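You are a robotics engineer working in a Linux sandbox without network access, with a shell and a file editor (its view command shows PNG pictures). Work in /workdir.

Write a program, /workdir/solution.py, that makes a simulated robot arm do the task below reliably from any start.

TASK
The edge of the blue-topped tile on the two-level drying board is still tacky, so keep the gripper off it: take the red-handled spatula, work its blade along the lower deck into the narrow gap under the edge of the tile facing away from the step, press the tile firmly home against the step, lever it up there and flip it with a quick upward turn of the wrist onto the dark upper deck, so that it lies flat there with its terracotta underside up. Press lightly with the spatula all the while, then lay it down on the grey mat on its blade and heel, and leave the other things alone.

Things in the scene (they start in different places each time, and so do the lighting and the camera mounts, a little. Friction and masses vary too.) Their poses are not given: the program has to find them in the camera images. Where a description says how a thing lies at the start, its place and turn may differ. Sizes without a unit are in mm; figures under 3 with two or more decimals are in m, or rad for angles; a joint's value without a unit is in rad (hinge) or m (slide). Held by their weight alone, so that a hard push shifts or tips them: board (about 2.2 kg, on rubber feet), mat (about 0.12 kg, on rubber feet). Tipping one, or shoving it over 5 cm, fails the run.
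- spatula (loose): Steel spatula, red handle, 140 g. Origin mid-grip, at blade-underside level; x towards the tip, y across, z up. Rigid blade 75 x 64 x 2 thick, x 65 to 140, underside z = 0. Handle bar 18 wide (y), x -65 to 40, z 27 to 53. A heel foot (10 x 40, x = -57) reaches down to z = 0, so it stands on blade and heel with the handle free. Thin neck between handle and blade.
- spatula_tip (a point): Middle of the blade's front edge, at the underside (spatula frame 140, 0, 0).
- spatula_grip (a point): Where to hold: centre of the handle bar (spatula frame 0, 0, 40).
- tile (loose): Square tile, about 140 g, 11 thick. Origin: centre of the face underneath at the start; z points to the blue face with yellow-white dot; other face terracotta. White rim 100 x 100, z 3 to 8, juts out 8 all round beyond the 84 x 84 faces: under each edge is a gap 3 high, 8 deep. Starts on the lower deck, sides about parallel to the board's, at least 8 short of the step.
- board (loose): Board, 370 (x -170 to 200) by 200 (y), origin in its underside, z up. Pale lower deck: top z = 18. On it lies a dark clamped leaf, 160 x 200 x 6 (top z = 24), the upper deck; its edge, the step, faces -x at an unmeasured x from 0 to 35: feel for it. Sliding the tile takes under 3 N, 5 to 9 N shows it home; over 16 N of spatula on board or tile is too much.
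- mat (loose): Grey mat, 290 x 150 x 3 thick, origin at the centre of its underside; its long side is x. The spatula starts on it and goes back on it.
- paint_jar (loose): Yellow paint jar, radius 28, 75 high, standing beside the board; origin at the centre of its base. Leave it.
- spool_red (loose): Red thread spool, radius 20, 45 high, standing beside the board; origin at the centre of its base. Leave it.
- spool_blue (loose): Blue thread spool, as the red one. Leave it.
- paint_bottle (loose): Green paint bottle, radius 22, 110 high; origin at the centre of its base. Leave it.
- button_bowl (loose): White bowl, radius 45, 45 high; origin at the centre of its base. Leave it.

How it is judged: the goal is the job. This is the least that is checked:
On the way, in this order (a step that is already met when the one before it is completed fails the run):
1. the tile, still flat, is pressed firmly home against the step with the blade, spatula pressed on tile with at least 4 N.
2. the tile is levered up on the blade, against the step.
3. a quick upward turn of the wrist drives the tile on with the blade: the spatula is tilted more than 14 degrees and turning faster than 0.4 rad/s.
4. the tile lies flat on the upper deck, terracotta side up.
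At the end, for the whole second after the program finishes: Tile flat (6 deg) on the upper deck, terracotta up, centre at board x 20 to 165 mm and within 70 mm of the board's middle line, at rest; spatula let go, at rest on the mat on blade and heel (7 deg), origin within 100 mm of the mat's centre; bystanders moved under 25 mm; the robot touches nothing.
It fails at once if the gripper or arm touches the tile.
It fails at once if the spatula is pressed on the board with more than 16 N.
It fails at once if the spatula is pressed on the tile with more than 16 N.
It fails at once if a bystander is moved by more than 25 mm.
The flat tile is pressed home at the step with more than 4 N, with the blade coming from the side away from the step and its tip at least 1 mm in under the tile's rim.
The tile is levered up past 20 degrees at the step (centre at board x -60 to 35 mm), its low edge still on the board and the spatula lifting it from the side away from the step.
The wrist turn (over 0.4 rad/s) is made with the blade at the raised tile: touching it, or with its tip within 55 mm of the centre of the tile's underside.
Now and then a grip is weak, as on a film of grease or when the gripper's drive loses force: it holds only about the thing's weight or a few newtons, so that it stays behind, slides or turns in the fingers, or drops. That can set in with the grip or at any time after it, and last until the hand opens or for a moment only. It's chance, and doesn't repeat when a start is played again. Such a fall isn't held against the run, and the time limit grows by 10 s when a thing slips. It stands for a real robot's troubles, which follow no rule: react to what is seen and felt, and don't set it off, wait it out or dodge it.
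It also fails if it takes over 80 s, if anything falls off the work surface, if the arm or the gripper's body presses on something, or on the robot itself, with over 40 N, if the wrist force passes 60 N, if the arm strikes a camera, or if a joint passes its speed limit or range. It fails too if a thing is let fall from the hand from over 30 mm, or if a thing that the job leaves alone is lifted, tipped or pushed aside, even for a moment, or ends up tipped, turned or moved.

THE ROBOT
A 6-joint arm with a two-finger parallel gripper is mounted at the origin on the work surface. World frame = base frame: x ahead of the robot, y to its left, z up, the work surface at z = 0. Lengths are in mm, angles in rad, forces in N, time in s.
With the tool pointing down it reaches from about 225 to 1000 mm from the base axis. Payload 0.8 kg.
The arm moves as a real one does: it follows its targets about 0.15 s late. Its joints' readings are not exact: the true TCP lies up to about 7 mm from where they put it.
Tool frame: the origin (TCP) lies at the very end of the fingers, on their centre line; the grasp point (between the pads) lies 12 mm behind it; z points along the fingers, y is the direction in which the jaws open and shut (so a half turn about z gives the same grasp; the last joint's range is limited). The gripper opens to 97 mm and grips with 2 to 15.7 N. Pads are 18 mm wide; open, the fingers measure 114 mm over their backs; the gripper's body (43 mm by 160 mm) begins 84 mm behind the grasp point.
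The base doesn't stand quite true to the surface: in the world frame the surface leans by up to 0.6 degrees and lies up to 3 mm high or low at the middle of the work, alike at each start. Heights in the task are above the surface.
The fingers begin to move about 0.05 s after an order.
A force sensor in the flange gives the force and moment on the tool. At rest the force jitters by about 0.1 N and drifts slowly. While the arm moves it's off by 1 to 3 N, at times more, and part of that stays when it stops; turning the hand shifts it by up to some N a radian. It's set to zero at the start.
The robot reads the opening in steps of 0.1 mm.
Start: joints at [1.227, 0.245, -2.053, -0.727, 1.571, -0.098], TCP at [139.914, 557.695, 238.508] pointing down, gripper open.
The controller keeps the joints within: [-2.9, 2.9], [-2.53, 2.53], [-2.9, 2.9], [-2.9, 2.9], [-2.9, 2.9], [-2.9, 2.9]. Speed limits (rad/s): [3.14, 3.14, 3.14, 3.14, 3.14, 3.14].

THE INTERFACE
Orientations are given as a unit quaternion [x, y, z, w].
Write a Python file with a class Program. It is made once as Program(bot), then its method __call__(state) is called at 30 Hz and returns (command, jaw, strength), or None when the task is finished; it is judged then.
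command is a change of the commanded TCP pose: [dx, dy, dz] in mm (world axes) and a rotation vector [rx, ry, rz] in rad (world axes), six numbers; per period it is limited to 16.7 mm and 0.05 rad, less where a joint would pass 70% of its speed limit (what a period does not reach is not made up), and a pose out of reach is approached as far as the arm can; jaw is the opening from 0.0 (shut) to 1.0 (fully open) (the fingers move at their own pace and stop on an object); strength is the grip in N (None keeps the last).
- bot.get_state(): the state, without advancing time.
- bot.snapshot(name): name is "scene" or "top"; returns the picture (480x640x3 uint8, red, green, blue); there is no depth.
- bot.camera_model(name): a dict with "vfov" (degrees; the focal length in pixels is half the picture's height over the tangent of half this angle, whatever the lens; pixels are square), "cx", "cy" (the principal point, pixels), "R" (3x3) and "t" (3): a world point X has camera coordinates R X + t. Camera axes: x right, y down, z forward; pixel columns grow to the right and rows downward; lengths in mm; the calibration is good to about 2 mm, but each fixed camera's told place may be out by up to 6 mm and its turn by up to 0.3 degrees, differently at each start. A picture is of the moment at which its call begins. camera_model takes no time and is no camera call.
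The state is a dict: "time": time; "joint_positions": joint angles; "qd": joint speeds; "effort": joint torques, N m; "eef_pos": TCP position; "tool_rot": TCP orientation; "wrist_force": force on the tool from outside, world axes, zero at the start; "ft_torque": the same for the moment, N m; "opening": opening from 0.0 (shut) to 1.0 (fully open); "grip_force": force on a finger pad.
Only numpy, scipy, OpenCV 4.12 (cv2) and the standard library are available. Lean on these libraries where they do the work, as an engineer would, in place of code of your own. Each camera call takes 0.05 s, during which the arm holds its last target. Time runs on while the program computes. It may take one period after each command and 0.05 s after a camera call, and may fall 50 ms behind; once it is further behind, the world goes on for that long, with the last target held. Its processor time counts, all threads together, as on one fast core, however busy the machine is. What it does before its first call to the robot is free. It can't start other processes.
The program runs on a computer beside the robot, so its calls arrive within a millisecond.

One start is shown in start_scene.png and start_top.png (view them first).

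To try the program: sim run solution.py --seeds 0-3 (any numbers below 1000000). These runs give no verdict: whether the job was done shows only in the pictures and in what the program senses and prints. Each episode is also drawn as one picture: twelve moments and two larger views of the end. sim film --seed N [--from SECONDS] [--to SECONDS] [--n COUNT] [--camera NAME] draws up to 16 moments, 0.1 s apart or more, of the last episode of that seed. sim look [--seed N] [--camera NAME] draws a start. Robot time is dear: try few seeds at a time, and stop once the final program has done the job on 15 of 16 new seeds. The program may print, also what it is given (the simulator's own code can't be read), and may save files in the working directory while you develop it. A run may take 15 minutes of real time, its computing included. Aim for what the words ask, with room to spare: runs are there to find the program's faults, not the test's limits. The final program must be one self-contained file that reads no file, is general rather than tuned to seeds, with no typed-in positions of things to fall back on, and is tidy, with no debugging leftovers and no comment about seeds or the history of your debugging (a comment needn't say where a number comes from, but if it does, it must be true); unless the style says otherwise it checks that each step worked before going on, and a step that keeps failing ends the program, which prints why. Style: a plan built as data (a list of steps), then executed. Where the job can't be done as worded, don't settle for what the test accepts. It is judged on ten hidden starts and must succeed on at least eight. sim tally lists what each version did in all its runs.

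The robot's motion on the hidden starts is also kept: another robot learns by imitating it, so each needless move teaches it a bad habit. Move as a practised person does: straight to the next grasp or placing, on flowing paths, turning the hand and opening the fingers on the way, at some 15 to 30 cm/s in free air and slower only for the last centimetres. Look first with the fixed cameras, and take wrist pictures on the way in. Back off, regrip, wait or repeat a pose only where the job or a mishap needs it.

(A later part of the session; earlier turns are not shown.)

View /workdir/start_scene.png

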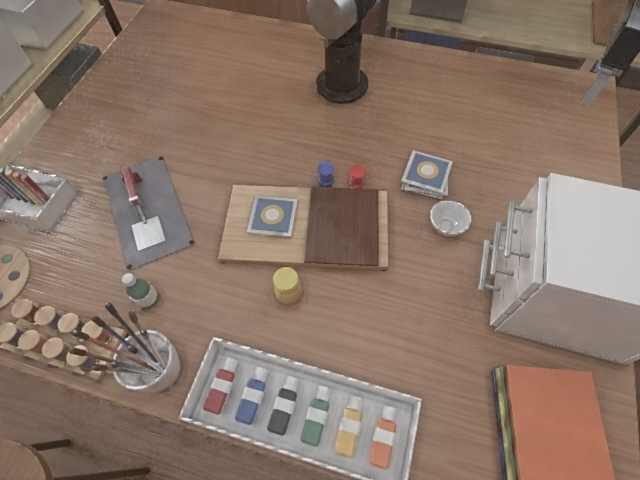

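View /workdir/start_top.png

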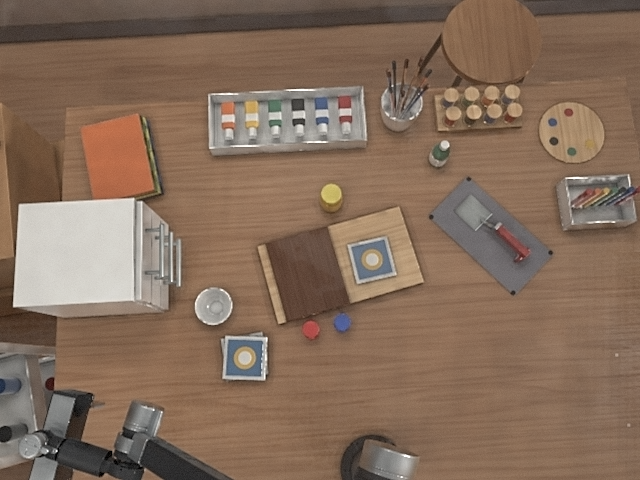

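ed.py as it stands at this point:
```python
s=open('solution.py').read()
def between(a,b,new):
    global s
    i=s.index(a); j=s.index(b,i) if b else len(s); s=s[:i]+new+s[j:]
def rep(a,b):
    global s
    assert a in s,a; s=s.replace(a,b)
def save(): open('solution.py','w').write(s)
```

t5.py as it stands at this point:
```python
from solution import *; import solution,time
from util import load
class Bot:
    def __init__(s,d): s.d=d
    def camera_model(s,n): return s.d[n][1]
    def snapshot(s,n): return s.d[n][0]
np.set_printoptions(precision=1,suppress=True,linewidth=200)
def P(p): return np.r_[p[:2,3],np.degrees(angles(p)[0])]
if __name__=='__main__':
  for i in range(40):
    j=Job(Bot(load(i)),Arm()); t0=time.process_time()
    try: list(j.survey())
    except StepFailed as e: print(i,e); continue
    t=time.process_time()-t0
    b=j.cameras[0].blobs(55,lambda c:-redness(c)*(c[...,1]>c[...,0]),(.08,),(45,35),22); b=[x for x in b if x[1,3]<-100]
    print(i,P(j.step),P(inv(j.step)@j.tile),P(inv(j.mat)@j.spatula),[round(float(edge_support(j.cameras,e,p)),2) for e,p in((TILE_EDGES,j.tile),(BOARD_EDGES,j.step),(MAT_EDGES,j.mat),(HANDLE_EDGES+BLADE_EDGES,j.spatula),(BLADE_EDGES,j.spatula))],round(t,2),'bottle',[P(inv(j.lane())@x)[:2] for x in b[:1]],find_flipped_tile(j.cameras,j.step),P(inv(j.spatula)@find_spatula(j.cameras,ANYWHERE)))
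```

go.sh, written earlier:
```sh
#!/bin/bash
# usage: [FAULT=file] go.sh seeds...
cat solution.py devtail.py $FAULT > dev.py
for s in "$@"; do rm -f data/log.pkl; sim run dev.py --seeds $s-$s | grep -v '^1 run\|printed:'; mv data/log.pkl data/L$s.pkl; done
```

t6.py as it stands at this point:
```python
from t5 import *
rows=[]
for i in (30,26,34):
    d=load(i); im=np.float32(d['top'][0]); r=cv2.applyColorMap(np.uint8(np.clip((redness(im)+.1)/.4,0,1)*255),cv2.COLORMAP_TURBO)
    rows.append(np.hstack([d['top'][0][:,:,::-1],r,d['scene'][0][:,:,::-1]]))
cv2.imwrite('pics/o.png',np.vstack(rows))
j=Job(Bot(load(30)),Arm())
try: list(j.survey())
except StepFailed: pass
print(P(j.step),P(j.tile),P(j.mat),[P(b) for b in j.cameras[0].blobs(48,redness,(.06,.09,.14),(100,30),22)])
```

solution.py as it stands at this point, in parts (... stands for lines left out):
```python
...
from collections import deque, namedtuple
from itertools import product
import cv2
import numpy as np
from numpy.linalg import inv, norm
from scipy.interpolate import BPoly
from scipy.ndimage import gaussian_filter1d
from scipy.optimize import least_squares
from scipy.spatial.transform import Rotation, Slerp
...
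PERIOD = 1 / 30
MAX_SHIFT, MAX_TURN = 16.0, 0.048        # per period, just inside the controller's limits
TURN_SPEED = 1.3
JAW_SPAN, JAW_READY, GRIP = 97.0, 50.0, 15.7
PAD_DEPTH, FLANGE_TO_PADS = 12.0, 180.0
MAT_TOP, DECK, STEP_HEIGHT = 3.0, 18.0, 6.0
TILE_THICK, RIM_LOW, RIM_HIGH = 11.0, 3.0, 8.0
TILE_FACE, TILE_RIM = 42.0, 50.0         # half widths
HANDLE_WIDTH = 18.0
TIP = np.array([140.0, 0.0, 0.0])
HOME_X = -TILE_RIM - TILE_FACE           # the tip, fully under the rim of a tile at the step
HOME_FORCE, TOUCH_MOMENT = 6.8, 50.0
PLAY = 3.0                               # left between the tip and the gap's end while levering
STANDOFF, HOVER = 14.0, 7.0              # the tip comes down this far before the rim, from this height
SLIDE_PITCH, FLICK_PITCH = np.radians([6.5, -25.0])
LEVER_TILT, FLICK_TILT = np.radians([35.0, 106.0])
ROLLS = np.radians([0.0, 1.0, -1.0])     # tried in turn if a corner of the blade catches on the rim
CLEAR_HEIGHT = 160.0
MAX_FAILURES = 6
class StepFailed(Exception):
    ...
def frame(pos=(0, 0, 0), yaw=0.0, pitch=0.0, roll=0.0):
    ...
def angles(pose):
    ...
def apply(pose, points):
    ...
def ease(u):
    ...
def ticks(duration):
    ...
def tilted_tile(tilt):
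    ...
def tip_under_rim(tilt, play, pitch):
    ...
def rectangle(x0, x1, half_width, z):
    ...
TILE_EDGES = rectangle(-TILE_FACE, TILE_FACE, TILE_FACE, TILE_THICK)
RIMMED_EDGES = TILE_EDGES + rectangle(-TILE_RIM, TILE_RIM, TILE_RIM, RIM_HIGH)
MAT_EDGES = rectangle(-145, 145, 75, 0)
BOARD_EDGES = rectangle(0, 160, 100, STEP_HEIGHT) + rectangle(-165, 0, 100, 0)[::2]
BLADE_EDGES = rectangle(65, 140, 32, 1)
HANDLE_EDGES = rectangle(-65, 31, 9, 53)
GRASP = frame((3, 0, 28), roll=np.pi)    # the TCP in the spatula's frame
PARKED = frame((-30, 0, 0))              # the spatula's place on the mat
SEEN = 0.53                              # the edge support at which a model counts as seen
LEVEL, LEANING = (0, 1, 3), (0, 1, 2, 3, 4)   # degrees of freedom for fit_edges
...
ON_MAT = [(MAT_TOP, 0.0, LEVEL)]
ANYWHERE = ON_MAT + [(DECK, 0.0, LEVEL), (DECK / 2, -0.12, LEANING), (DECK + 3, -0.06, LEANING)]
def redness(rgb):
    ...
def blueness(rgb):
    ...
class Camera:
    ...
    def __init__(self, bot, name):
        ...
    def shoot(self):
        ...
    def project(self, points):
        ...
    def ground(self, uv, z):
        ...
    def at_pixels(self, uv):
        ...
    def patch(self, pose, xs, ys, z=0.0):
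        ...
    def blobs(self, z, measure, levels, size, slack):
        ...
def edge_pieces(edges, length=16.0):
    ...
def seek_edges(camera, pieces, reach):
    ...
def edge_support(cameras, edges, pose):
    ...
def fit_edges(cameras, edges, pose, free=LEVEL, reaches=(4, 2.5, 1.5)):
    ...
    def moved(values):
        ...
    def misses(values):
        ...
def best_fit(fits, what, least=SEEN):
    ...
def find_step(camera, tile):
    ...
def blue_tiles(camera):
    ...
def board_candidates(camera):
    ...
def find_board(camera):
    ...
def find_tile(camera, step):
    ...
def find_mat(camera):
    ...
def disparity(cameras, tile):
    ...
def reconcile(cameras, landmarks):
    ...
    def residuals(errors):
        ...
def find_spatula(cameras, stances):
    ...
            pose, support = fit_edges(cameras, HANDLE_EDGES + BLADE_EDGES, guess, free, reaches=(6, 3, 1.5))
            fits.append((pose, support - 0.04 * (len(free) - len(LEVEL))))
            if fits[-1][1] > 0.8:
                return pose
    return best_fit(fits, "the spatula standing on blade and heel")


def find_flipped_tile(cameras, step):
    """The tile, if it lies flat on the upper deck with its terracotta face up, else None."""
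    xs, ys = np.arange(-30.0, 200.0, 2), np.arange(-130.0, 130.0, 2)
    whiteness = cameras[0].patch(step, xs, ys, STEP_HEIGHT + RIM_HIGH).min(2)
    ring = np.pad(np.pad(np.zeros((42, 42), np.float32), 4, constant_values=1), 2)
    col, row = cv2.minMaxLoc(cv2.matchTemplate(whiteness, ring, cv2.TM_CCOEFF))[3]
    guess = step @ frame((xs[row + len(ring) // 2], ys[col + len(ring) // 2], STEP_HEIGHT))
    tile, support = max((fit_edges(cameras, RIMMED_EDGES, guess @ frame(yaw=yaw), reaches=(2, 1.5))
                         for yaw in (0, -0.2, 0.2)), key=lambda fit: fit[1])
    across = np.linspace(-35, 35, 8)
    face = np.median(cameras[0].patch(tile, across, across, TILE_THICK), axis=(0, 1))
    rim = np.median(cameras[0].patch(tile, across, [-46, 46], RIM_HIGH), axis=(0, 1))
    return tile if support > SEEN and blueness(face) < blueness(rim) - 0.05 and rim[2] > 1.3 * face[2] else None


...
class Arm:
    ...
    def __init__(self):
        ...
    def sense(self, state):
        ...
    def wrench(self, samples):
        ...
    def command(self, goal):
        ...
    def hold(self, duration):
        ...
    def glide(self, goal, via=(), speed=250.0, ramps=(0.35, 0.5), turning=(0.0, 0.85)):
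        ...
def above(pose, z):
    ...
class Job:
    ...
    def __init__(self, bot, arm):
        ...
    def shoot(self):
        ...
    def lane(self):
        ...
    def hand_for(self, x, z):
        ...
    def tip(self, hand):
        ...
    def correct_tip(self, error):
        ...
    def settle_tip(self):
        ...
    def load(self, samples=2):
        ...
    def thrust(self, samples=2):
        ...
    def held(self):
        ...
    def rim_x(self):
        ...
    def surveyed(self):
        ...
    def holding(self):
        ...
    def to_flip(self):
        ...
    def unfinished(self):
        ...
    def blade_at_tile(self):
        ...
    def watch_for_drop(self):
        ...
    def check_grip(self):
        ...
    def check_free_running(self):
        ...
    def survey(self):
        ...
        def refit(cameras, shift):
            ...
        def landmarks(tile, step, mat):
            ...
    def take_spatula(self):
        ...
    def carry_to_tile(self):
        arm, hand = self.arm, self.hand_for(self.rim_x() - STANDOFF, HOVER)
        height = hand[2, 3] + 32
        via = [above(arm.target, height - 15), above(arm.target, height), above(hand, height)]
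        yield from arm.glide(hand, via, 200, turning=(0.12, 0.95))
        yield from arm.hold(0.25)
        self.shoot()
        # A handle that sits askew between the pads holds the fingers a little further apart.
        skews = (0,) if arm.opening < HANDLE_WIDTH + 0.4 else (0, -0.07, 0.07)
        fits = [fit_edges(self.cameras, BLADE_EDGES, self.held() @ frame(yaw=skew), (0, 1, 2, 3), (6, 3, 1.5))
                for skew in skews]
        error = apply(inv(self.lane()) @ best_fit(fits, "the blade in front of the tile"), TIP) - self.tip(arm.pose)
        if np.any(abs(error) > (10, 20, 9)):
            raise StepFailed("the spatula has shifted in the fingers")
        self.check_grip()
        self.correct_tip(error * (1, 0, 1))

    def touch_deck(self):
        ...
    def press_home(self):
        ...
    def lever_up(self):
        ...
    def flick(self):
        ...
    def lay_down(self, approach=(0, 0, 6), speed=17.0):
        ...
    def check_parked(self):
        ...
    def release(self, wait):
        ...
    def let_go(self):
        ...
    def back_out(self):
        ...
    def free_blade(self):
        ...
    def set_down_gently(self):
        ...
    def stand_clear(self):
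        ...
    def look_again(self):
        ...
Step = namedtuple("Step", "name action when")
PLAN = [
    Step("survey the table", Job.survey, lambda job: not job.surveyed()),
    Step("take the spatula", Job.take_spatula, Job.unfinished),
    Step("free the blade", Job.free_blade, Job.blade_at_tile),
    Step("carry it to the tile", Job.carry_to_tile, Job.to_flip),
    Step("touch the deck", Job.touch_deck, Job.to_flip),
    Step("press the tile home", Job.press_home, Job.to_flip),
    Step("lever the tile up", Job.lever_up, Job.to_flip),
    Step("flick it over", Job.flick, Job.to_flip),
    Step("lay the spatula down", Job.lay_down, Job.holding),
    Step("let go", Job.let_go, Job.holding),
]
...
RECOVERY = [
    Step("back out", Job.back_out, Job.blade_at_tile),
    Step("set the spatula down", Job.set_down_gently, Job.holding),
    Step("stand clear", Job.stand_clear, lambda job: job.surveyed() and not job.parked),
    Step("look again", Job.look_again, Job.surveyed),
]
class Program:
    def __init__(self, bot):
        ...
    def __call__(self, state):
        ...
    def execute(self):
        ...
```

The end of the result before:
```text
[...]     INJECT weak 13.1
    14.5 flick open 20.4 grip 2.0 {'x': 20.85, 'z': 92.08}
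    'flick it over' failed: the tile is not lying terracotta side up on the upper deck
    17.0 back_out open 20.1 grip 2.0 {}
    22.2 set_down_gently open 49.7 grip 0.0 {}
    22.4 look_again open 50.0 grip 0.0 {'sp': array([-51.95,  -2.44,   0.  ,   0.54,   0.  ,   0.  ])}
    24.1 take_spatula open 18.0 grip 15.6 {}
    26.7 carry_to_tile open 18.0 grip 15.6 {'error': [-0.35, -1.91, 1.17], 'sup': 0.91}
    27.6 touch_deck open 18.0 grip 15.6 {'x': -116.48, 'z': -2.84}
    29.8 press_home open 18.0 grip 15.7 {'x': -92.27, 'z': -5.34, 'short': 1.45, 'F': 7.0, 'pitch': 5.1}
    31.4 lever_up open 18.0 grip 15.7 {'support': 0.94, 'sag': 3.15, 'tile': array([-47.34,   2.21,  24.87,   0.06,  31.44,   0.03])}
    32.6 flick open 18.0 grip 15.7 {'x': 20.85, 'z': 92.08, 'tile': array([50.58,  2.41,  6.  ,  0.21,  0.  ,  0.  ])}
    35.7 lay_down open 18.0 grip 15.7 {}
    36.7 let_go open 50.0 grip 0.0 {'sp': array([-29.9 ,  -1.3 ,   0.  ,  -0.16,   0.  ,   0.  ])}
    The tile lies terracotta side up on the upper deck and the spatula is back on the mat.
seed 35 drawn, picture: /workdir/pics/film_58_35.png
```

```bash
cd /workdir; sim run solution.py --seeds 1000-1003; sim run solution.py --seeds 1004-1007
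```

```text
seed 1000: ran (19.65 s, 0.22 s of it while the program computed)
  peaks (forces smoothed over 0.04 s; joint_speed as a share of its limit): {'wrist_N': 7.83, 'joint_speed': 0.31}
  printed:
    The tile lies terracotta side up on the upper deck and the spatula is back on the mat.
seed 1001: ran (17.91 s, 0.11 s of it while the program computed)
  peaks (forces smoothed over 0.04 s; joint_speed as a share of its limit): {'wrist_N': 7.24, 'joint_speed': 0.29}
  printed:
    The tile lies terracotta side up on the upper deck and the spatula is back on the mat.
seed 1002: ran (18.11 s, 0.21 s of it while the program computed)
  peaks (forces smoothed over 0.04 s; joint_speed as a share of its limit): {'wrist_N': 6.92, 'joint_speed': 0.32}
  printed:
    The tile lies terracotta side up on the upper deck and the spatula is back on the mat.
seed 1003: ran (18.49 s, 0.16 s of it while the program computed)
  peaks (forces smoothed over 0.04 s; joint_speed as a share of its limit): {'wrist_N': 6.51, 'joint_speed': 0.29}
  printed:
    The tile lies terracotta side up on the upper deck and the spatula is back on the mat.
seed 1000 drawn, picture: /workdir/pics/film_62_1000.png
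seed 1001 drawn, picture: /workdir/pics/film_62_1001.png
seed 1002 drawn, picture: /workdir/pics/film_62_1002.png
seed 1003 drawn, picture: /workdir/pics/film_62_1003.png
4 run
seed 1004: ran (20.23 s, 0.13 s of it while the program computed)
  peaks (forces smoothed over 0.04 s; joint_speed as a share of its limit): {'wrist_N': 6.88, 'joint_speed': 0.3}
  printed:
    The tile lies terracotta side up on the upper deck and the spatula is back on the mat.
seed 1005: ran (18.49 s, 0.23 s of it while the program computed)
  peaks (forces smoothed over 0.04 s; joint_speed as a share of its limit): {'wrist_N': 7.9, 'joint_speed': 0.31}
  printed:
    The tile lies terracotta side up on the upper deck and the spatula is back on the mat.
seed 1006: ran (31.82 s, 0.15 s of it while the program computed)
  peaks (forces smoothed over 0.04 s; joint_speed as a share of its limit): {'wrist_N': 8.1, 'joint_speed': 0.32}
  printed:
    'carry it to the tile' failed: the spatula has shifted in the fingers
    'carry it to the tile' failed: the spatula has shifted in the fingers
    The tile lies terracotta side up on the upper deck and the spatula is back on the mat.
seed 1007: ran (18.77 s, 0.33 s of it while the program computed)
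  peaks (forces smoothed over 0.04 s; joint_speed as a share of its limit): {'wrist_N': 8.15, 'joint_speed': 0.32}
  printed:
    The tile lies terracotta side up on the upper deck and the spatula is back on the mat.
seed 1004 drawn, picture: /workdir/pics/film_66_1004.png
seed 1005 drawn, picture: /workdir/pics/film_66_1005.png
seed 1006 drawn, picture: /workdir/pics/film_66_1006.png
seed 1007 drawn, picture: /workdir/pics/film_66_1007.png
4 run
```

```bash
cd /workdir; sim film --seed 1006 --from 5 --to 14.6 --n 16; ./go.sh 1006; python3 pl.py data/L1006.pkl 4 16; ls pics | grep part
```

View /workdir/pics/q.png

```text
picture: /workdir/pics/part_2_1006.png
seed 1006: ran (31.82 s, 0.15 s of it while the program computed)
  peaks (forces smoothed over 0.04 s; joint_speed as a share of its limit): {'wrist_N': 8.1, 'joint_speed': 0.32}
    0.3 survey open 97.0 grip 0.0 {}
    4.8 take_spatula open 18.0 grip 15.5 {}
    6.5 carry_to_tile open 18.0 grip 15.5 {'error': [14.26, 5.08, 3.31], 'sup': 0.77}
    'carry it to the tile' failed: the spatula has shifted in the fingers
    9.8 set_down_gently open 49.6 grip 0.0 {}
    10.1 look_again open 50.0 grip 0.0 {'sp': array([-30.79,   7.8 ,   0.  ,  -0.57,   0.  ,   0.  ])}
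    11.4 take_spatula open 18.2 grip 15.5 {}
    13.1 carry_to_tile open 18.2 grip 15.5 {'error': [13.88, 4.73, 4.06], 'sup': 0.8}
    'carry it to the tile' failed: the spatula has shifted in the fingers
    16.5 set_down_gently open 49.6 grip 0.0 {}
    16.7 look_again open 50.0 grip 0.0 {'sp': array([-29.05,   7.15,   0.  ,  -0.27,   0.  ,   0.  ])}
    18.1 take_spatula open 18.0 grip 15.5 {}
    19.8 carry_to_tile open 18.0 grip 15.5 {'error': [3.19, 4.18, 4.65], 'sup': 0.94}
    20.7 touch_deck open 18.0 grip 15.7 {'x': -163.0, 'z': -2.57}
    24.0 press_home open 18.0 grip 15.7 {'x': -93.69, 'z': -5.07, 'short': 2.06, 'F': 7.1, 'pitch': 4.8}
    25.4 lever_up open 18.0 grip 15.7 {'support': 0.95, 'sag': 2.0, 'tile': array([-47.56,  -4.67,  25.12,  -0.16,  33.2 ,  -0.08])}
    26.7 flick open 18.0 grip 15.7 {'x': 20.85, 'z': 92.08, 'tile': array([50.09, -4.91,  6.  , -1.66,  0.  ,  0.  ])}
    29.4 lay_down open 18.0 grip 15.7 {}
    30.4 let_go open 50.0 grip 0.0 {'sp': array([-28.5 ,   8.19,   0.  ,  -1.69,   0.  ,   0.  ])}
    The tile lies terracotta side up on the upper deck and the spatula is back on the mat.
seed 1006 drawn, picture: /workdir/pics/film_67_1006.png
part_0_0.png
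part_1_35.png
part_2_1006.png
```

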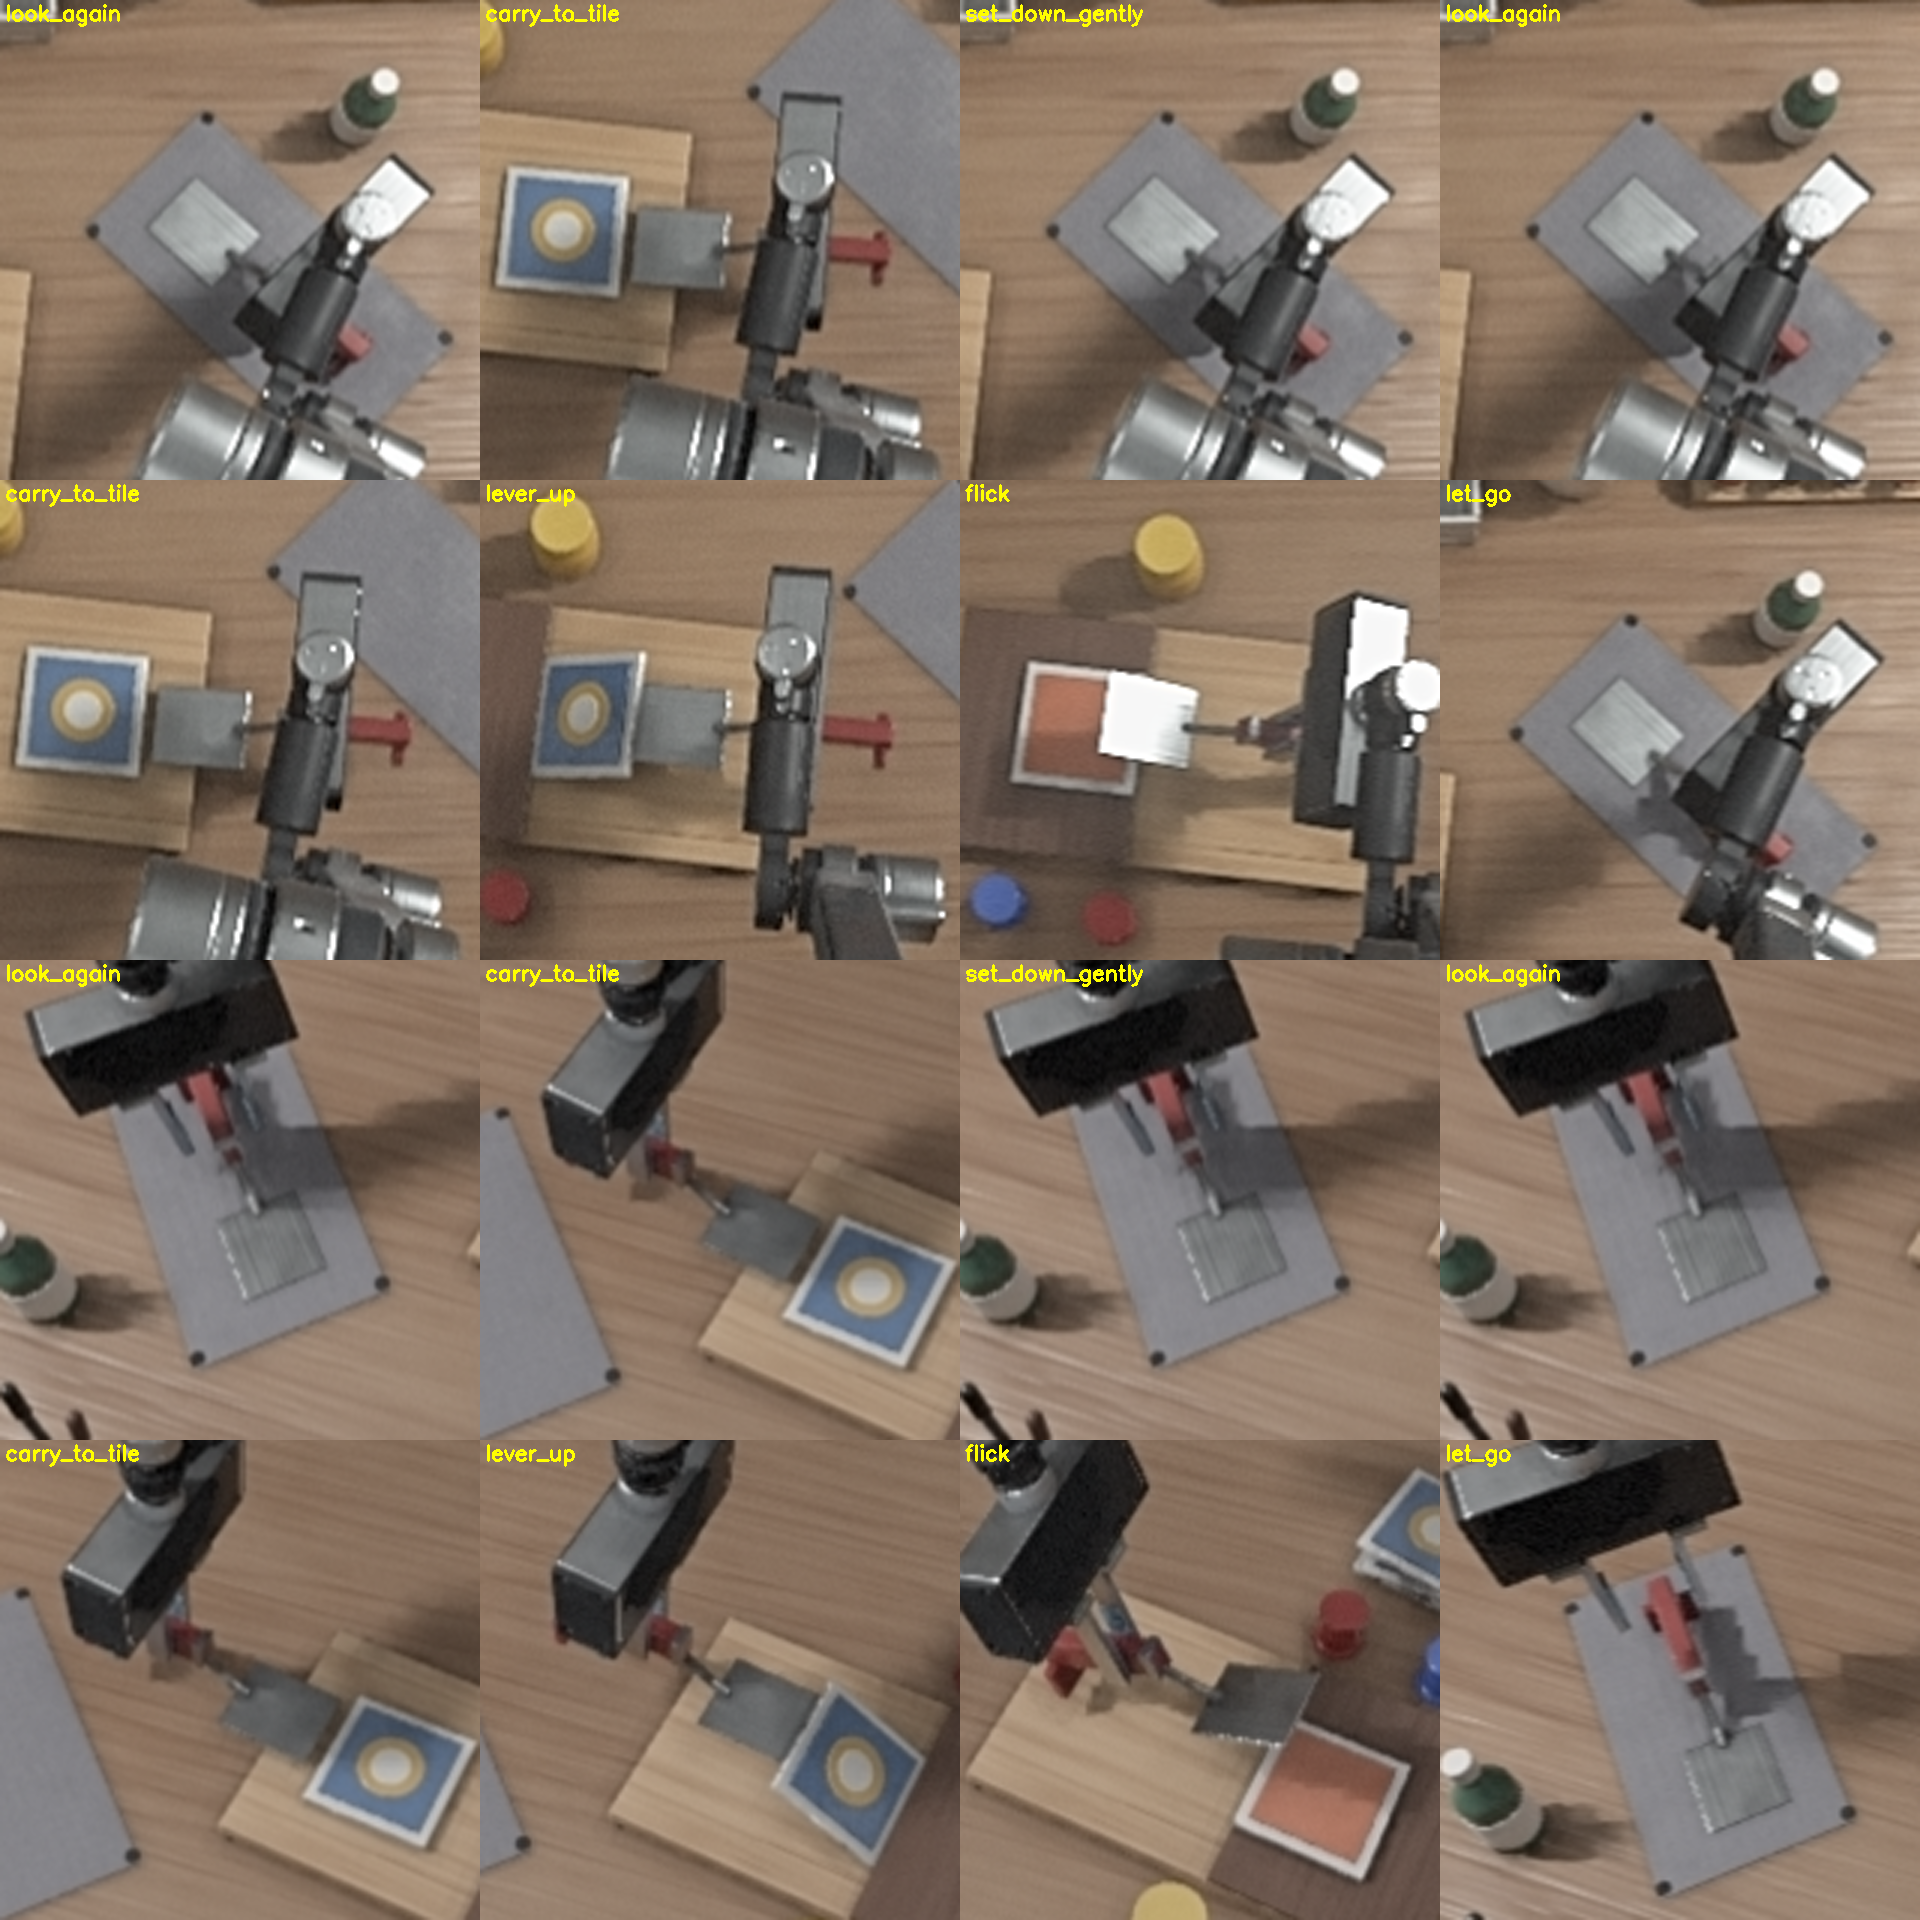

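```bash
cd /workdir; python3 - <<'E'
from ed import *
rep("def find_flipped_tile(",'''def find_held_blade(cameras, guesses):
    """The spatula's pose from its blade. The tile's rim can pass for the front edge, so that comes last."""
    free, sides_and_back = (0, 1, 2, 3), [BLADE_EDGES[i] for i in (0, 2, 3)]
    rough = [fit_edges(cameras, sides_and_back, guess, free, reaches)[0]
             for guess, reaches in product(guesses, [(6, 3), (3, 2)])]
    return best_fit([fit_edges(cameras, BLADE_EDGES, pose, free, (1.5, 1.5)) for pose in rough], "the held blade")


def find_flipped_tile(''')
between("        fits = [fit_edges(self.cameras, BLADE_EDGES, self.held()","        if np.any(abs(error)",'''        seen = find_held_blade(self.cameras, [self.held() @ frame(yaw=skew) for skew in skews])
        error = apply(inv(self.lane()) @ seen, TIP) - self.tip(arm.pose)
''')
save()
E
cat > t9.py <<'E'
from t5 import *
import pickle,glob
for f in sorted(glob.glob('data/L*.pkl')):
    log,pics,info=pickle.load(open(f,'rb')); S=info['step']; j=Job(Bot(load(0)),Arm())
    for tag,pose,im in pics:
        if tag!='carry_to_tile': continue
        for c,(i,fw) in zip(j.cameras,im): c.image=np.float32(i); c.from_world=fw
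        h=pose@inv(GRASP); E=[]; t0=time.process_time()
        for d in ((0,0,-1.3),(3,0,-1),(-3,0,-1),(0,4,-1),(0,-4,-1),(0,0,-4)):
            p=find_held_blade(j.cameras,[h@frame(d)]); E.append(apply(inv(S)@p,TIP)-apply(inv(S)@h,TIP))
        print(f,E[0],'spread',np.ptp(E,axis=0),round(float(edge_support(j.cameras,BLADE_EDGES,p)),2),round((time.process_time()-t0)/6,3))
E
OMP_NUM_THREADS=1 python3 t9.py
```

```text
data/L0.pkl [ 0.3  1.6 -0.6] spread [0.2 0.6 0.7] 0.81 0.032
data/L1.pkl [ 0.9  5.5 -1.3] spread [0.  0.1 0.2] 1.0 0.03
data/L1006.pkl [1.3 4.4 4. ] spread [0.5 0.7 0.5] 0.89 0.033
data/L1006.pkl [3.1 4.6 4.1] spread [0.2 0.1 0.4] 0.94 0.026
data/L1006.pkl [2.5 4.1 4. ] spread [0.2 0.3 0.3] 0.94 0.026
data/L11.pkl [-1.1  6.5  1.6] spread [0.1 0.2 0.2] 0.94 0.029
data/L11.pkl [-0.7  6.7  2.3] spread [0.1 0.2 0.2] 0.96 0.026
data/L11.pkl [-0.9  6.9  1.7] spread [0.1 0.5 0.5] 0.96 0.028
data/L18.pkl [0.2 0.6 2.8] spread [0.1 0.2 0.2] 0.96 0.025
data/L21.pkl [-1.3  0.1  0.3] spread [0.1 0.5 0.4] 0.9 0.024
data/L26.pkl [-0.2  2.   0.8] spread [0.  0.2 0.3] 0.95 0.023
data/L3.pkl [ 0.1 -2.3  0.4] spread [0.1 1.3 0.9] 0.94 0.024
data/L3.pkl [ 0.3 -0.2  1.6] spread [0.1 0.1 0.2] 0.9 0.025
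data/L30.pkl [-0.6  1.4  1.5] spread [0.  0.2 0.3] 0.97 0.032
data/L30.pkl [-0.7  2.4  1.3] spread [0.1 0.1 0.2] 0.96 0.033
data/L30.pkl [-0.8  2.7  1.3] spread [0.2 0.2 0.6] 0.94 0.036
data/L34.pkl [-2.9 -2.6 -1. ] spread [0.2 0.2 0.3] 0.9 0.03
data/L34.pkl [-3.2 -1.   1.9] spread [0.3 1.4 5.6] 0.83 0.036
data/L35.pkl [-0.9 -2.1  0.4] spread [0.1 0.1 0.2] 0.92 0.04
data/L35.pkl [-1.  -2.3  0.2] spread [0.1 0.4 0.6] 0.93 0.041
data/L5.pkl [-1.4 -1.7 -0.1] spread [0.2 0.5 0.2] 0.96 0.04
data/L6.pkl [-3.2  2.2  1.6] spread [0.1 0.1 0.2] 0.97 0.042
data/L8.pkl [-0.6 -2.7  2.3] spread [0.2 0.2 0.2] 0.94 0.039
data/L8.pkl [ 0.5  0.2 -2.5] spread [1.  0.3 0.5] 0.94 0.043
data/L9.pkl [-0.6  0.  -0.9] spread [0.2 0.2 0.5] 0.97 0.043
```

```bash
cd /workdir; for r in 2000-2003 2004-2007; do sim run solution.py --seeds $r | grep -v 'printed\|drawn'; done
```

```text
seed 2000: ran (19.03 s, 0.07 s of it while the program computed)
  peaks (forces smoothed over 0.04 s; joint_speed as a share of its limit): {'wrist_N': 6.62, 'joint_speed': 0.3}
    The tile lies terracotta side up on the upper deck and the spatula is back on the mat.
seed 2001: ran (18.69 s, 0.23 s of it while the program computed)
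  peaks (forces smoothed over 0.04 s; joint_speed as a share of its limit): {'wrist_N': 8.03, 'joint_speed': 0.31}
    The tile lies terracotta side up on the upper deck and the spatula is back on the mat.
seed 2002: ran (19.01 s, 0.21 s of it while the program computed)
  peaks (forces smoothed over 0.04 s; joint_speed as a share of its limit): {'wrist_N': 7.79, 'joint_speed': 0.31}
    The tile lies terracotta side up on the upper deck and the spatula is back on the mat.
seed 2003: ran (20.02 s, 0.18 s of it while the program computed)
  peaks (forces smoothed over 0.04 s; joint_speed as a share of its limit): {'wrist_N': 6.77, 'joint_speed': 0.31}
    The tile lies terracotta side up on the upper deck and the spatula is back on the mat.
4 run
seed 2004: ran (19.12 s, 0.12 s of it while the program computed)
  peaks (forces smoothed over 0.04 s; joint_speed as a share of its limit): {'wrist_N': 6.49, 'joint_speed': 0.33}
    The tile lies terracotta side up on the upper deck and the spatula is back on the mat.
seed 2005: ran (18.17 s, 0.23 s of it while the program computed)
  peaks (forces smoothed over 0.04 s; joint_speed as a share of its limit): {'wrist_N': 8.84, 'joint_speed': 0.31}
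    The tile lies terracotta side up on the upper deck and the spatula is back on the mat.
seed 2006: ran (19.0 s, 0.2 s of it while the program computed)
  peaks (forces smoothed over 0.04 s; joint_speed as a share of its limit): {'wrist_N': 7.1, 'joint_speed': 0.29}
    The tile lies terracotta side up on the upper deck and the spatula is back on the mat.
seed 2007: ran (19.52 s, 0.19 s of it while the program computed)
  peaks (forces smoothed over 0.04 s; joint_speed as a share of its limit): {'wrist_N': 7.32, 'joint_speed': 0.3}
    The tile lies terracotta side up on the upper deck and the spatula is back on the mat.
4 run
```

```bash
cd /workdir; for r in 2008-2011 2012-2015; do sim run solution.py --seeds $r | grep -v 'printed\|drawn'; done
python3 - <<'E'
import cv2,glob,numpy as np
o=[]
for s in range(2000,2016):
    im=cv2.imread(glob.glob(f'pics/film_*_{s}.png')[0])
    a=cv2.resize(im[:225,:300],(480,360),interpolation=cv2.INTER_CUBIC)[60:300]; b=cv2.resize(im[675:1125,600:],(480,360),interpolation=cv2.INTER_AREA)[60:300]
    r=np.hstack([a,b]); cv2.putText(r,str(s),(5,20),0,.6,(0,255,255),2); o.append(r)
cv2.imwrite('pics/o.png',np.vstack([np.hstack(o[i:i+2]) for i in range(0,16,2)]))
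E
sim tally | tail -8
```

View /workdir/pics/o.png

```text
seed 2008: ran (18.02 s, 0.19 s of it while the program computed)
  peaks (forces smoothed over 0.04 s; joint_speed as a share of its limit): {'wrist_N': 8.5, 'joint_speed': 0.31}
    The tile lies terracotta side up on the upper deck and the spatula is back on the mat.
seed 2009: ran (19.26 s, 0.09 s of it while the program computed)
  peaks (forces smoothed over 0.04 s; joint_speed as a share of its limit): {'wrist_N': 7.21, 'joint_speed': 0.32}
    The tile lies terracotta side up on the upper deck and the spatula is back on the mat.
seed 2010: ran (18.82 s, 0.25 s of it while the program computed)
  peaks (forces smoothed over 0.04 s; joint_speed as a share of its limit): {'wrist_N': 8.33, 'joint_speed': 0.31}
    The tile lies terracotta side up on the upper deck and the spatula is back on the mat.
seed 2011: ran (18.52 s, 0.18 s of it while the program computed)
  peaks (forces smoothed over 0.04 s; joint_speed as a share of its limit): {'wrist_N': 6.31, 'joint_speed': 0.33}
    The tile lies terracotta side up on the upper deck and the spatula is back on the mat.
4 run
seed 2012: ran (18.3 s, 0.17 s of it while the program computed)
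  peaks (forces smoothed over 0.04 s; joint_speed as a share of its limit): {'wrist_N': 6.8, 'joint_speed': 0.31}
    The tile lies terracotta side up on the upper deck and the spatula is back on the mat.
seed 2013: ran (18.89 s, 0.12 s of it while the program computed)
  peaks (forces smoothed over 0.04 s; joint_speed as a share of its limit): {'wrist_N': 6.69, 'joint_speed': 0.31}
    The tile lies terracotta side up on the upper deck and the spatula is back on the mat.
seed 2014: ran (18.74 s, 0.07 s of it while the program computed)
  peaks (forces smoothed over 0.04 s; joint_speed as a share of its limit): {'wrist_N': 7.92, 'joint_speed': 0.31}
    The tile lies terracotta side up on the upper deck and the spatula is back on the mat.
seed 2015: ran (19.34 s, 0.14 s of it while the program computed)
  peaks (forces smoothed over 0.04 s; joint_speed as a share of its limit): {'wrist_N': 8.05, 'joint_speed': 0.31}
    The tile lies terracotta side up on the upper deck and the spatula is back on the mat.
4 run
version 10, dev.py: 1 runs, on seeds 8; peak wrist force 12 N, highest fall 13 mm, largest shift of a thing to be left alone 0 mm
version 11, dev.py: 1 runs, on seeds 21; peak wrist force 8 N, highest fall 11 mm, largest shift of a thing to be left alone 0 mm
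version 12, dev.py: 1 runs, on seeds 11; peak wrist force 9 N, highest fall 16 mm, largest shift of a thing to be left alone 0 mm
version 13, dev.py: 1 runs, on seeds 35; peak wrist force 6 N, highest fall 4 mm, largest shift of a thing to be left alone 0 mm
version 14, dev.py: 1 runs, on seeds 35; peak wrist force 7 N, highest fall 10 mm, largest shift of a thing to be left alone 0 mm
version 15, solution.py: 8 runs, on seeds 1000-1007; peak wrist force 8 N, highest fall 15 mm, largest shift of a thing to be left alone 0 mm
version 16, dev.py: 1 runs, on seeds 1006; peak wrist force 8 N, highest fall 13 mm, largest shift of a thing to be left alone 0 mm
version 17, solution.py as it stands: 16 runs, on seeds 2000-2015; peak wrist force 9 N, highest fall 16 mm, largest shift of a thing to be left alone 0 mm
```

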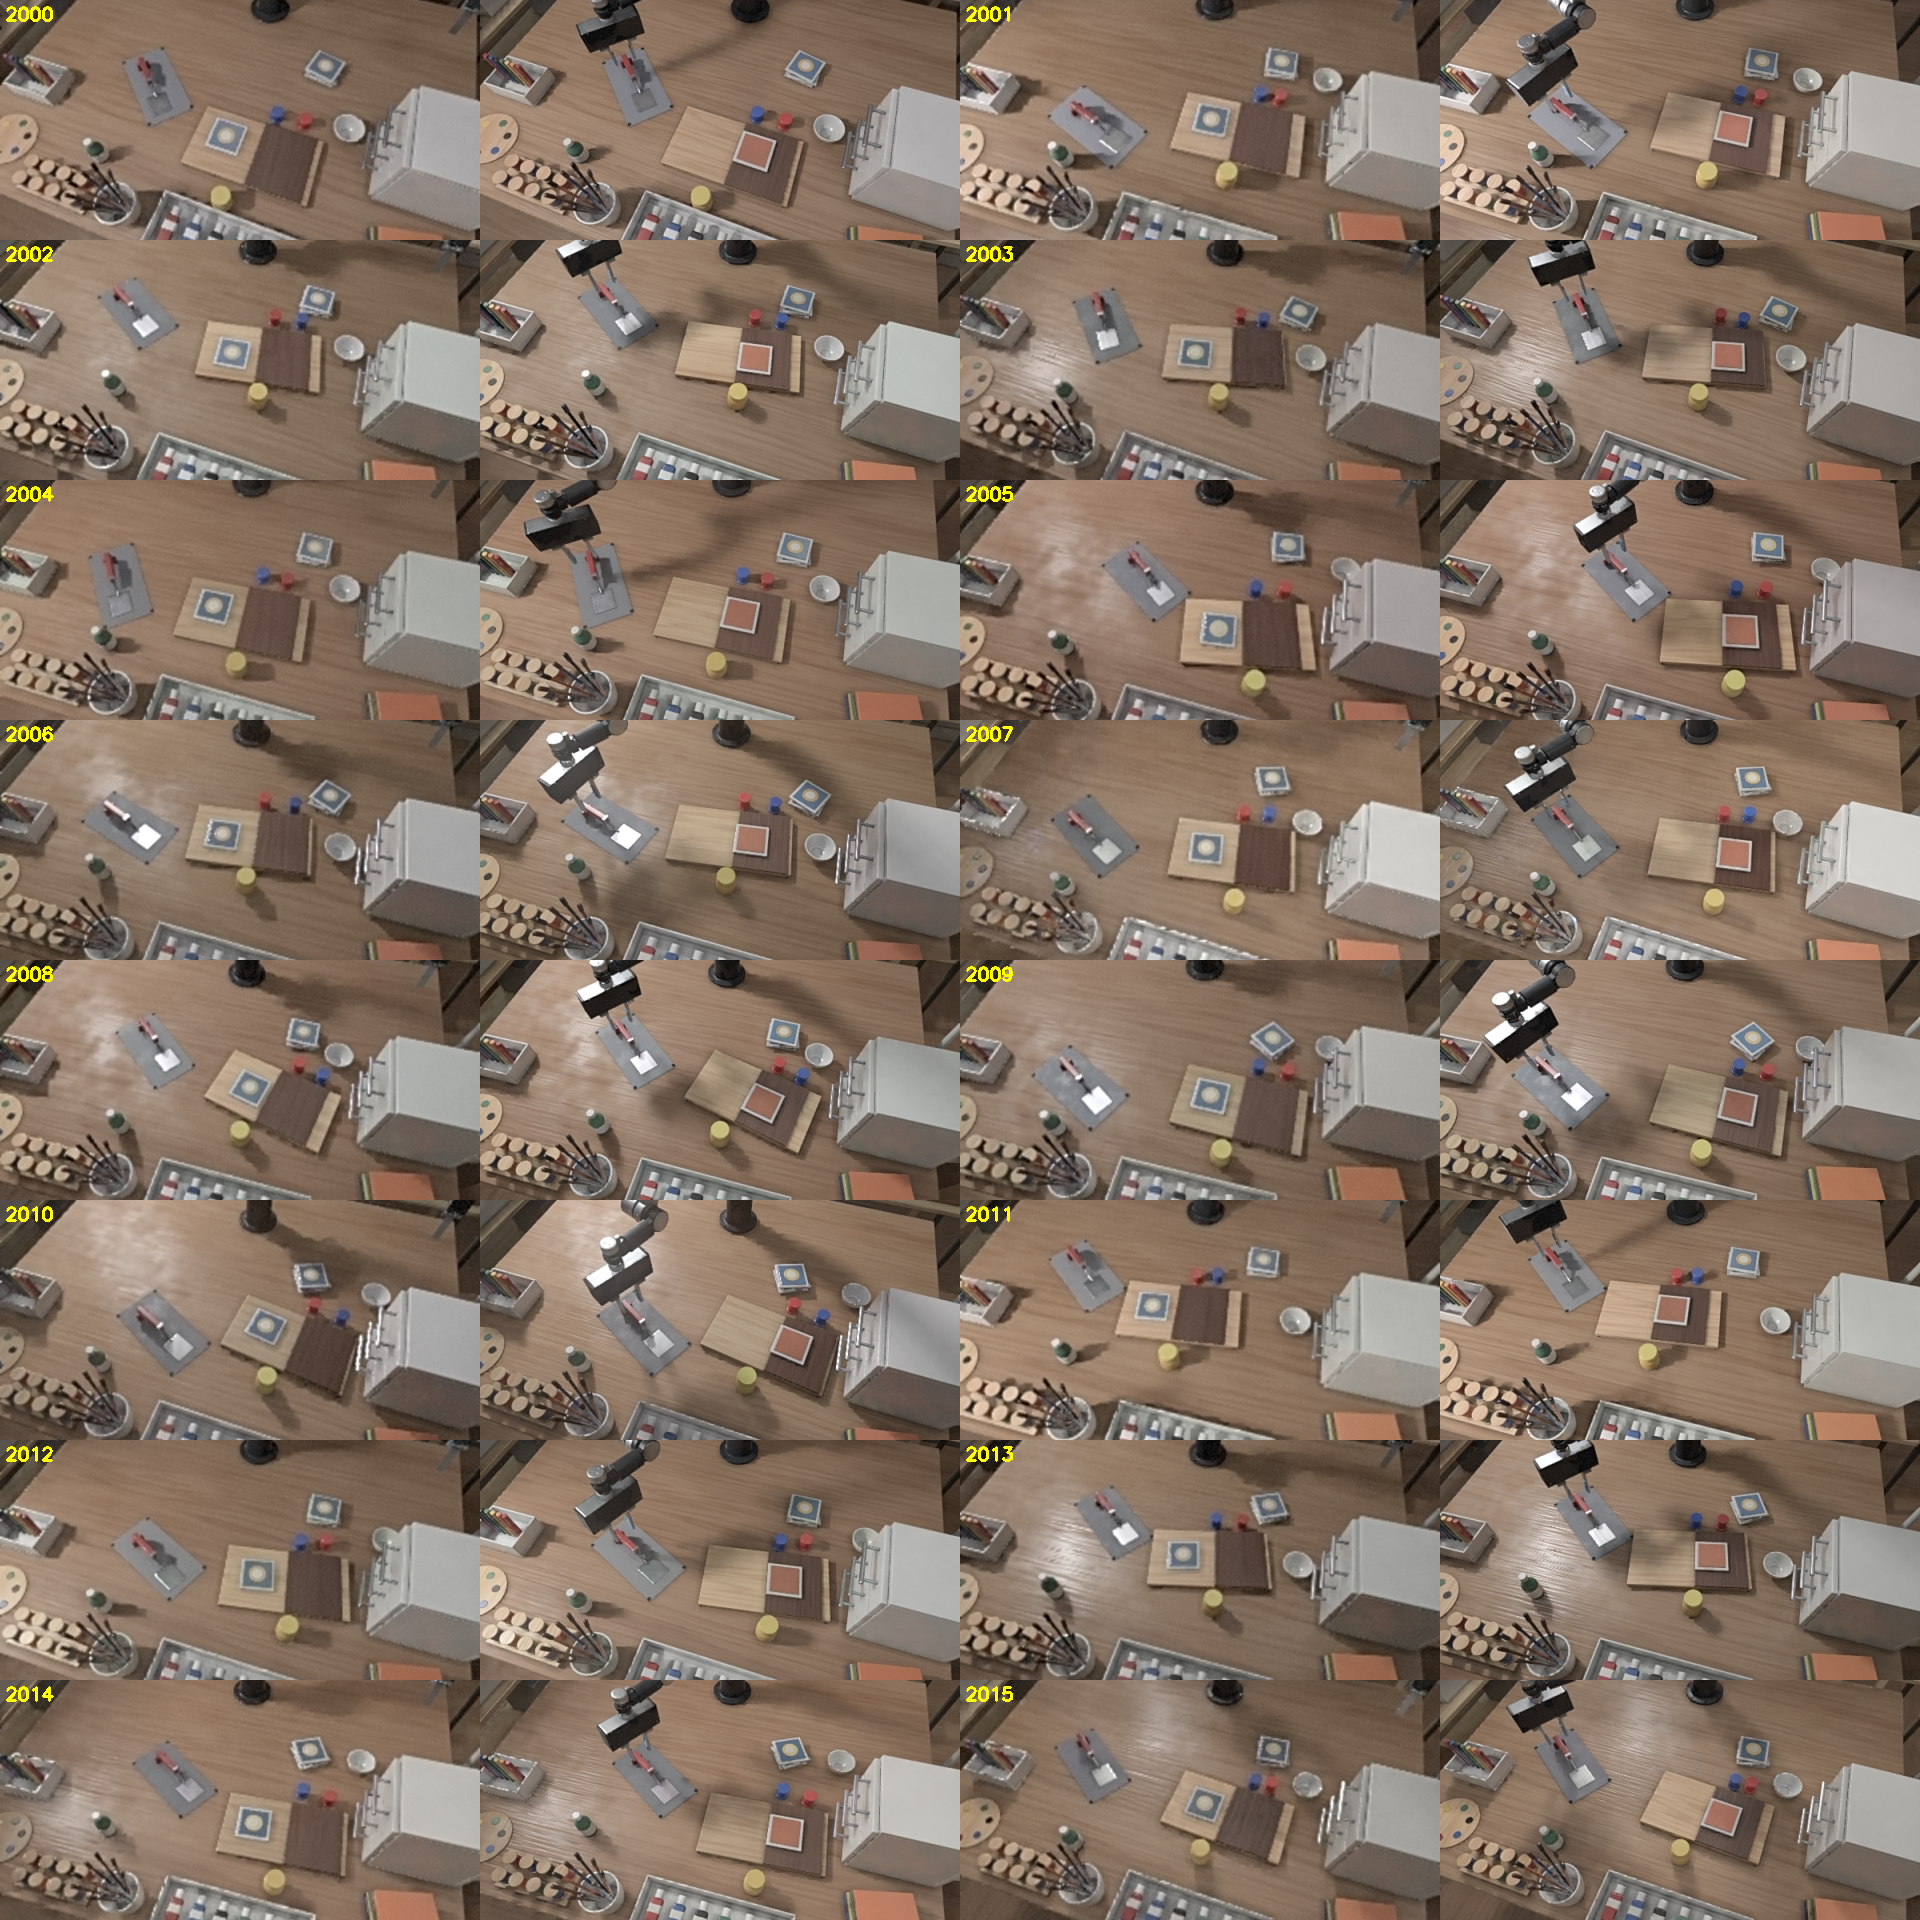

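```bash
cd /workdir; sim tally; grep -n -i 'seed\|pickle\|open(\|debug\|TODO' solution.py; wc -l solution.py; mkdir -p dev; mv t?.py e1*.py vis.py util.py pl.py ed.py f.py cap.py model.py dev.py devtail.py *.sh data dev/; ls
```

```text
versions 1-5: 48 runs
version 6, dev.py: 1 runs, on seeds 34; peak wrist force 9 N, highest fall 16 mm, largest shift of a thing to be left alone 0 mm
version 7, dev.py: 1 runs, on seeds 26; peak wrist force 6 N, highest fall 28 mm, largest shift of a thing to be left alone 0 mm
version 8, dev.py: 2 runs, on seeds 6,18; peak wrist force 8 N, highest fall 12 mm, largest shift of a thing to be left alone 0 mm
version 9, dev.py: 1 runs, on seeds 3; peak wrist force 8 N, highest fall 12 mm, largest shift of a thing to be left alone 0 mm
version 10, dev.py: 1 runs, on seeds 8; peak wrist force 12 N, highest fall 13 mm, largest shift of a thing to be left alone 0 mm
version 11, dev.py: 1 runs, on seeds 21; peak wrist force 8 N, highest fall 11 mm, largest shift of a thing to be left alone 0 mm
version 12, dev.py: 1 runs, on seeds 11; peak wrist force 9 N, highest fall 16 mm, largest shift of a thing to be left alone 0 mm
version 13, dev.py: 1 runs, on seeds 35; peak wrist force 6 N, highest fall 4 mm, largest shift of a thing to be left alone 0 mm
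version 14, dev.py: 1 runs, on seeds 35; peak wrist force 7 N, highest fall 10 mm, largest shift of a thing to be left alone 0 mm
version 15, solution.py: 8 runs, on seeds 1000-1007; peak wrist force 8 N, highest fall 15 mm, largest shift of a thing to be left alone 0 mm
version 16, dev.py: 1 runs, on seeds 1006; peak wrist force 8 N, highest fall 13 mm, largest shift of a thing to be left alone 0 mm
version 17, solution.py as it stands: 16 runs, on seeds 2000-2015; peak wrist force 9 N, highest fall 16 mm, largest shift of a thing to be left alone 0 mm
777 solution.py
dev
pics
solution.py
start_scene.png
start_top.png
```

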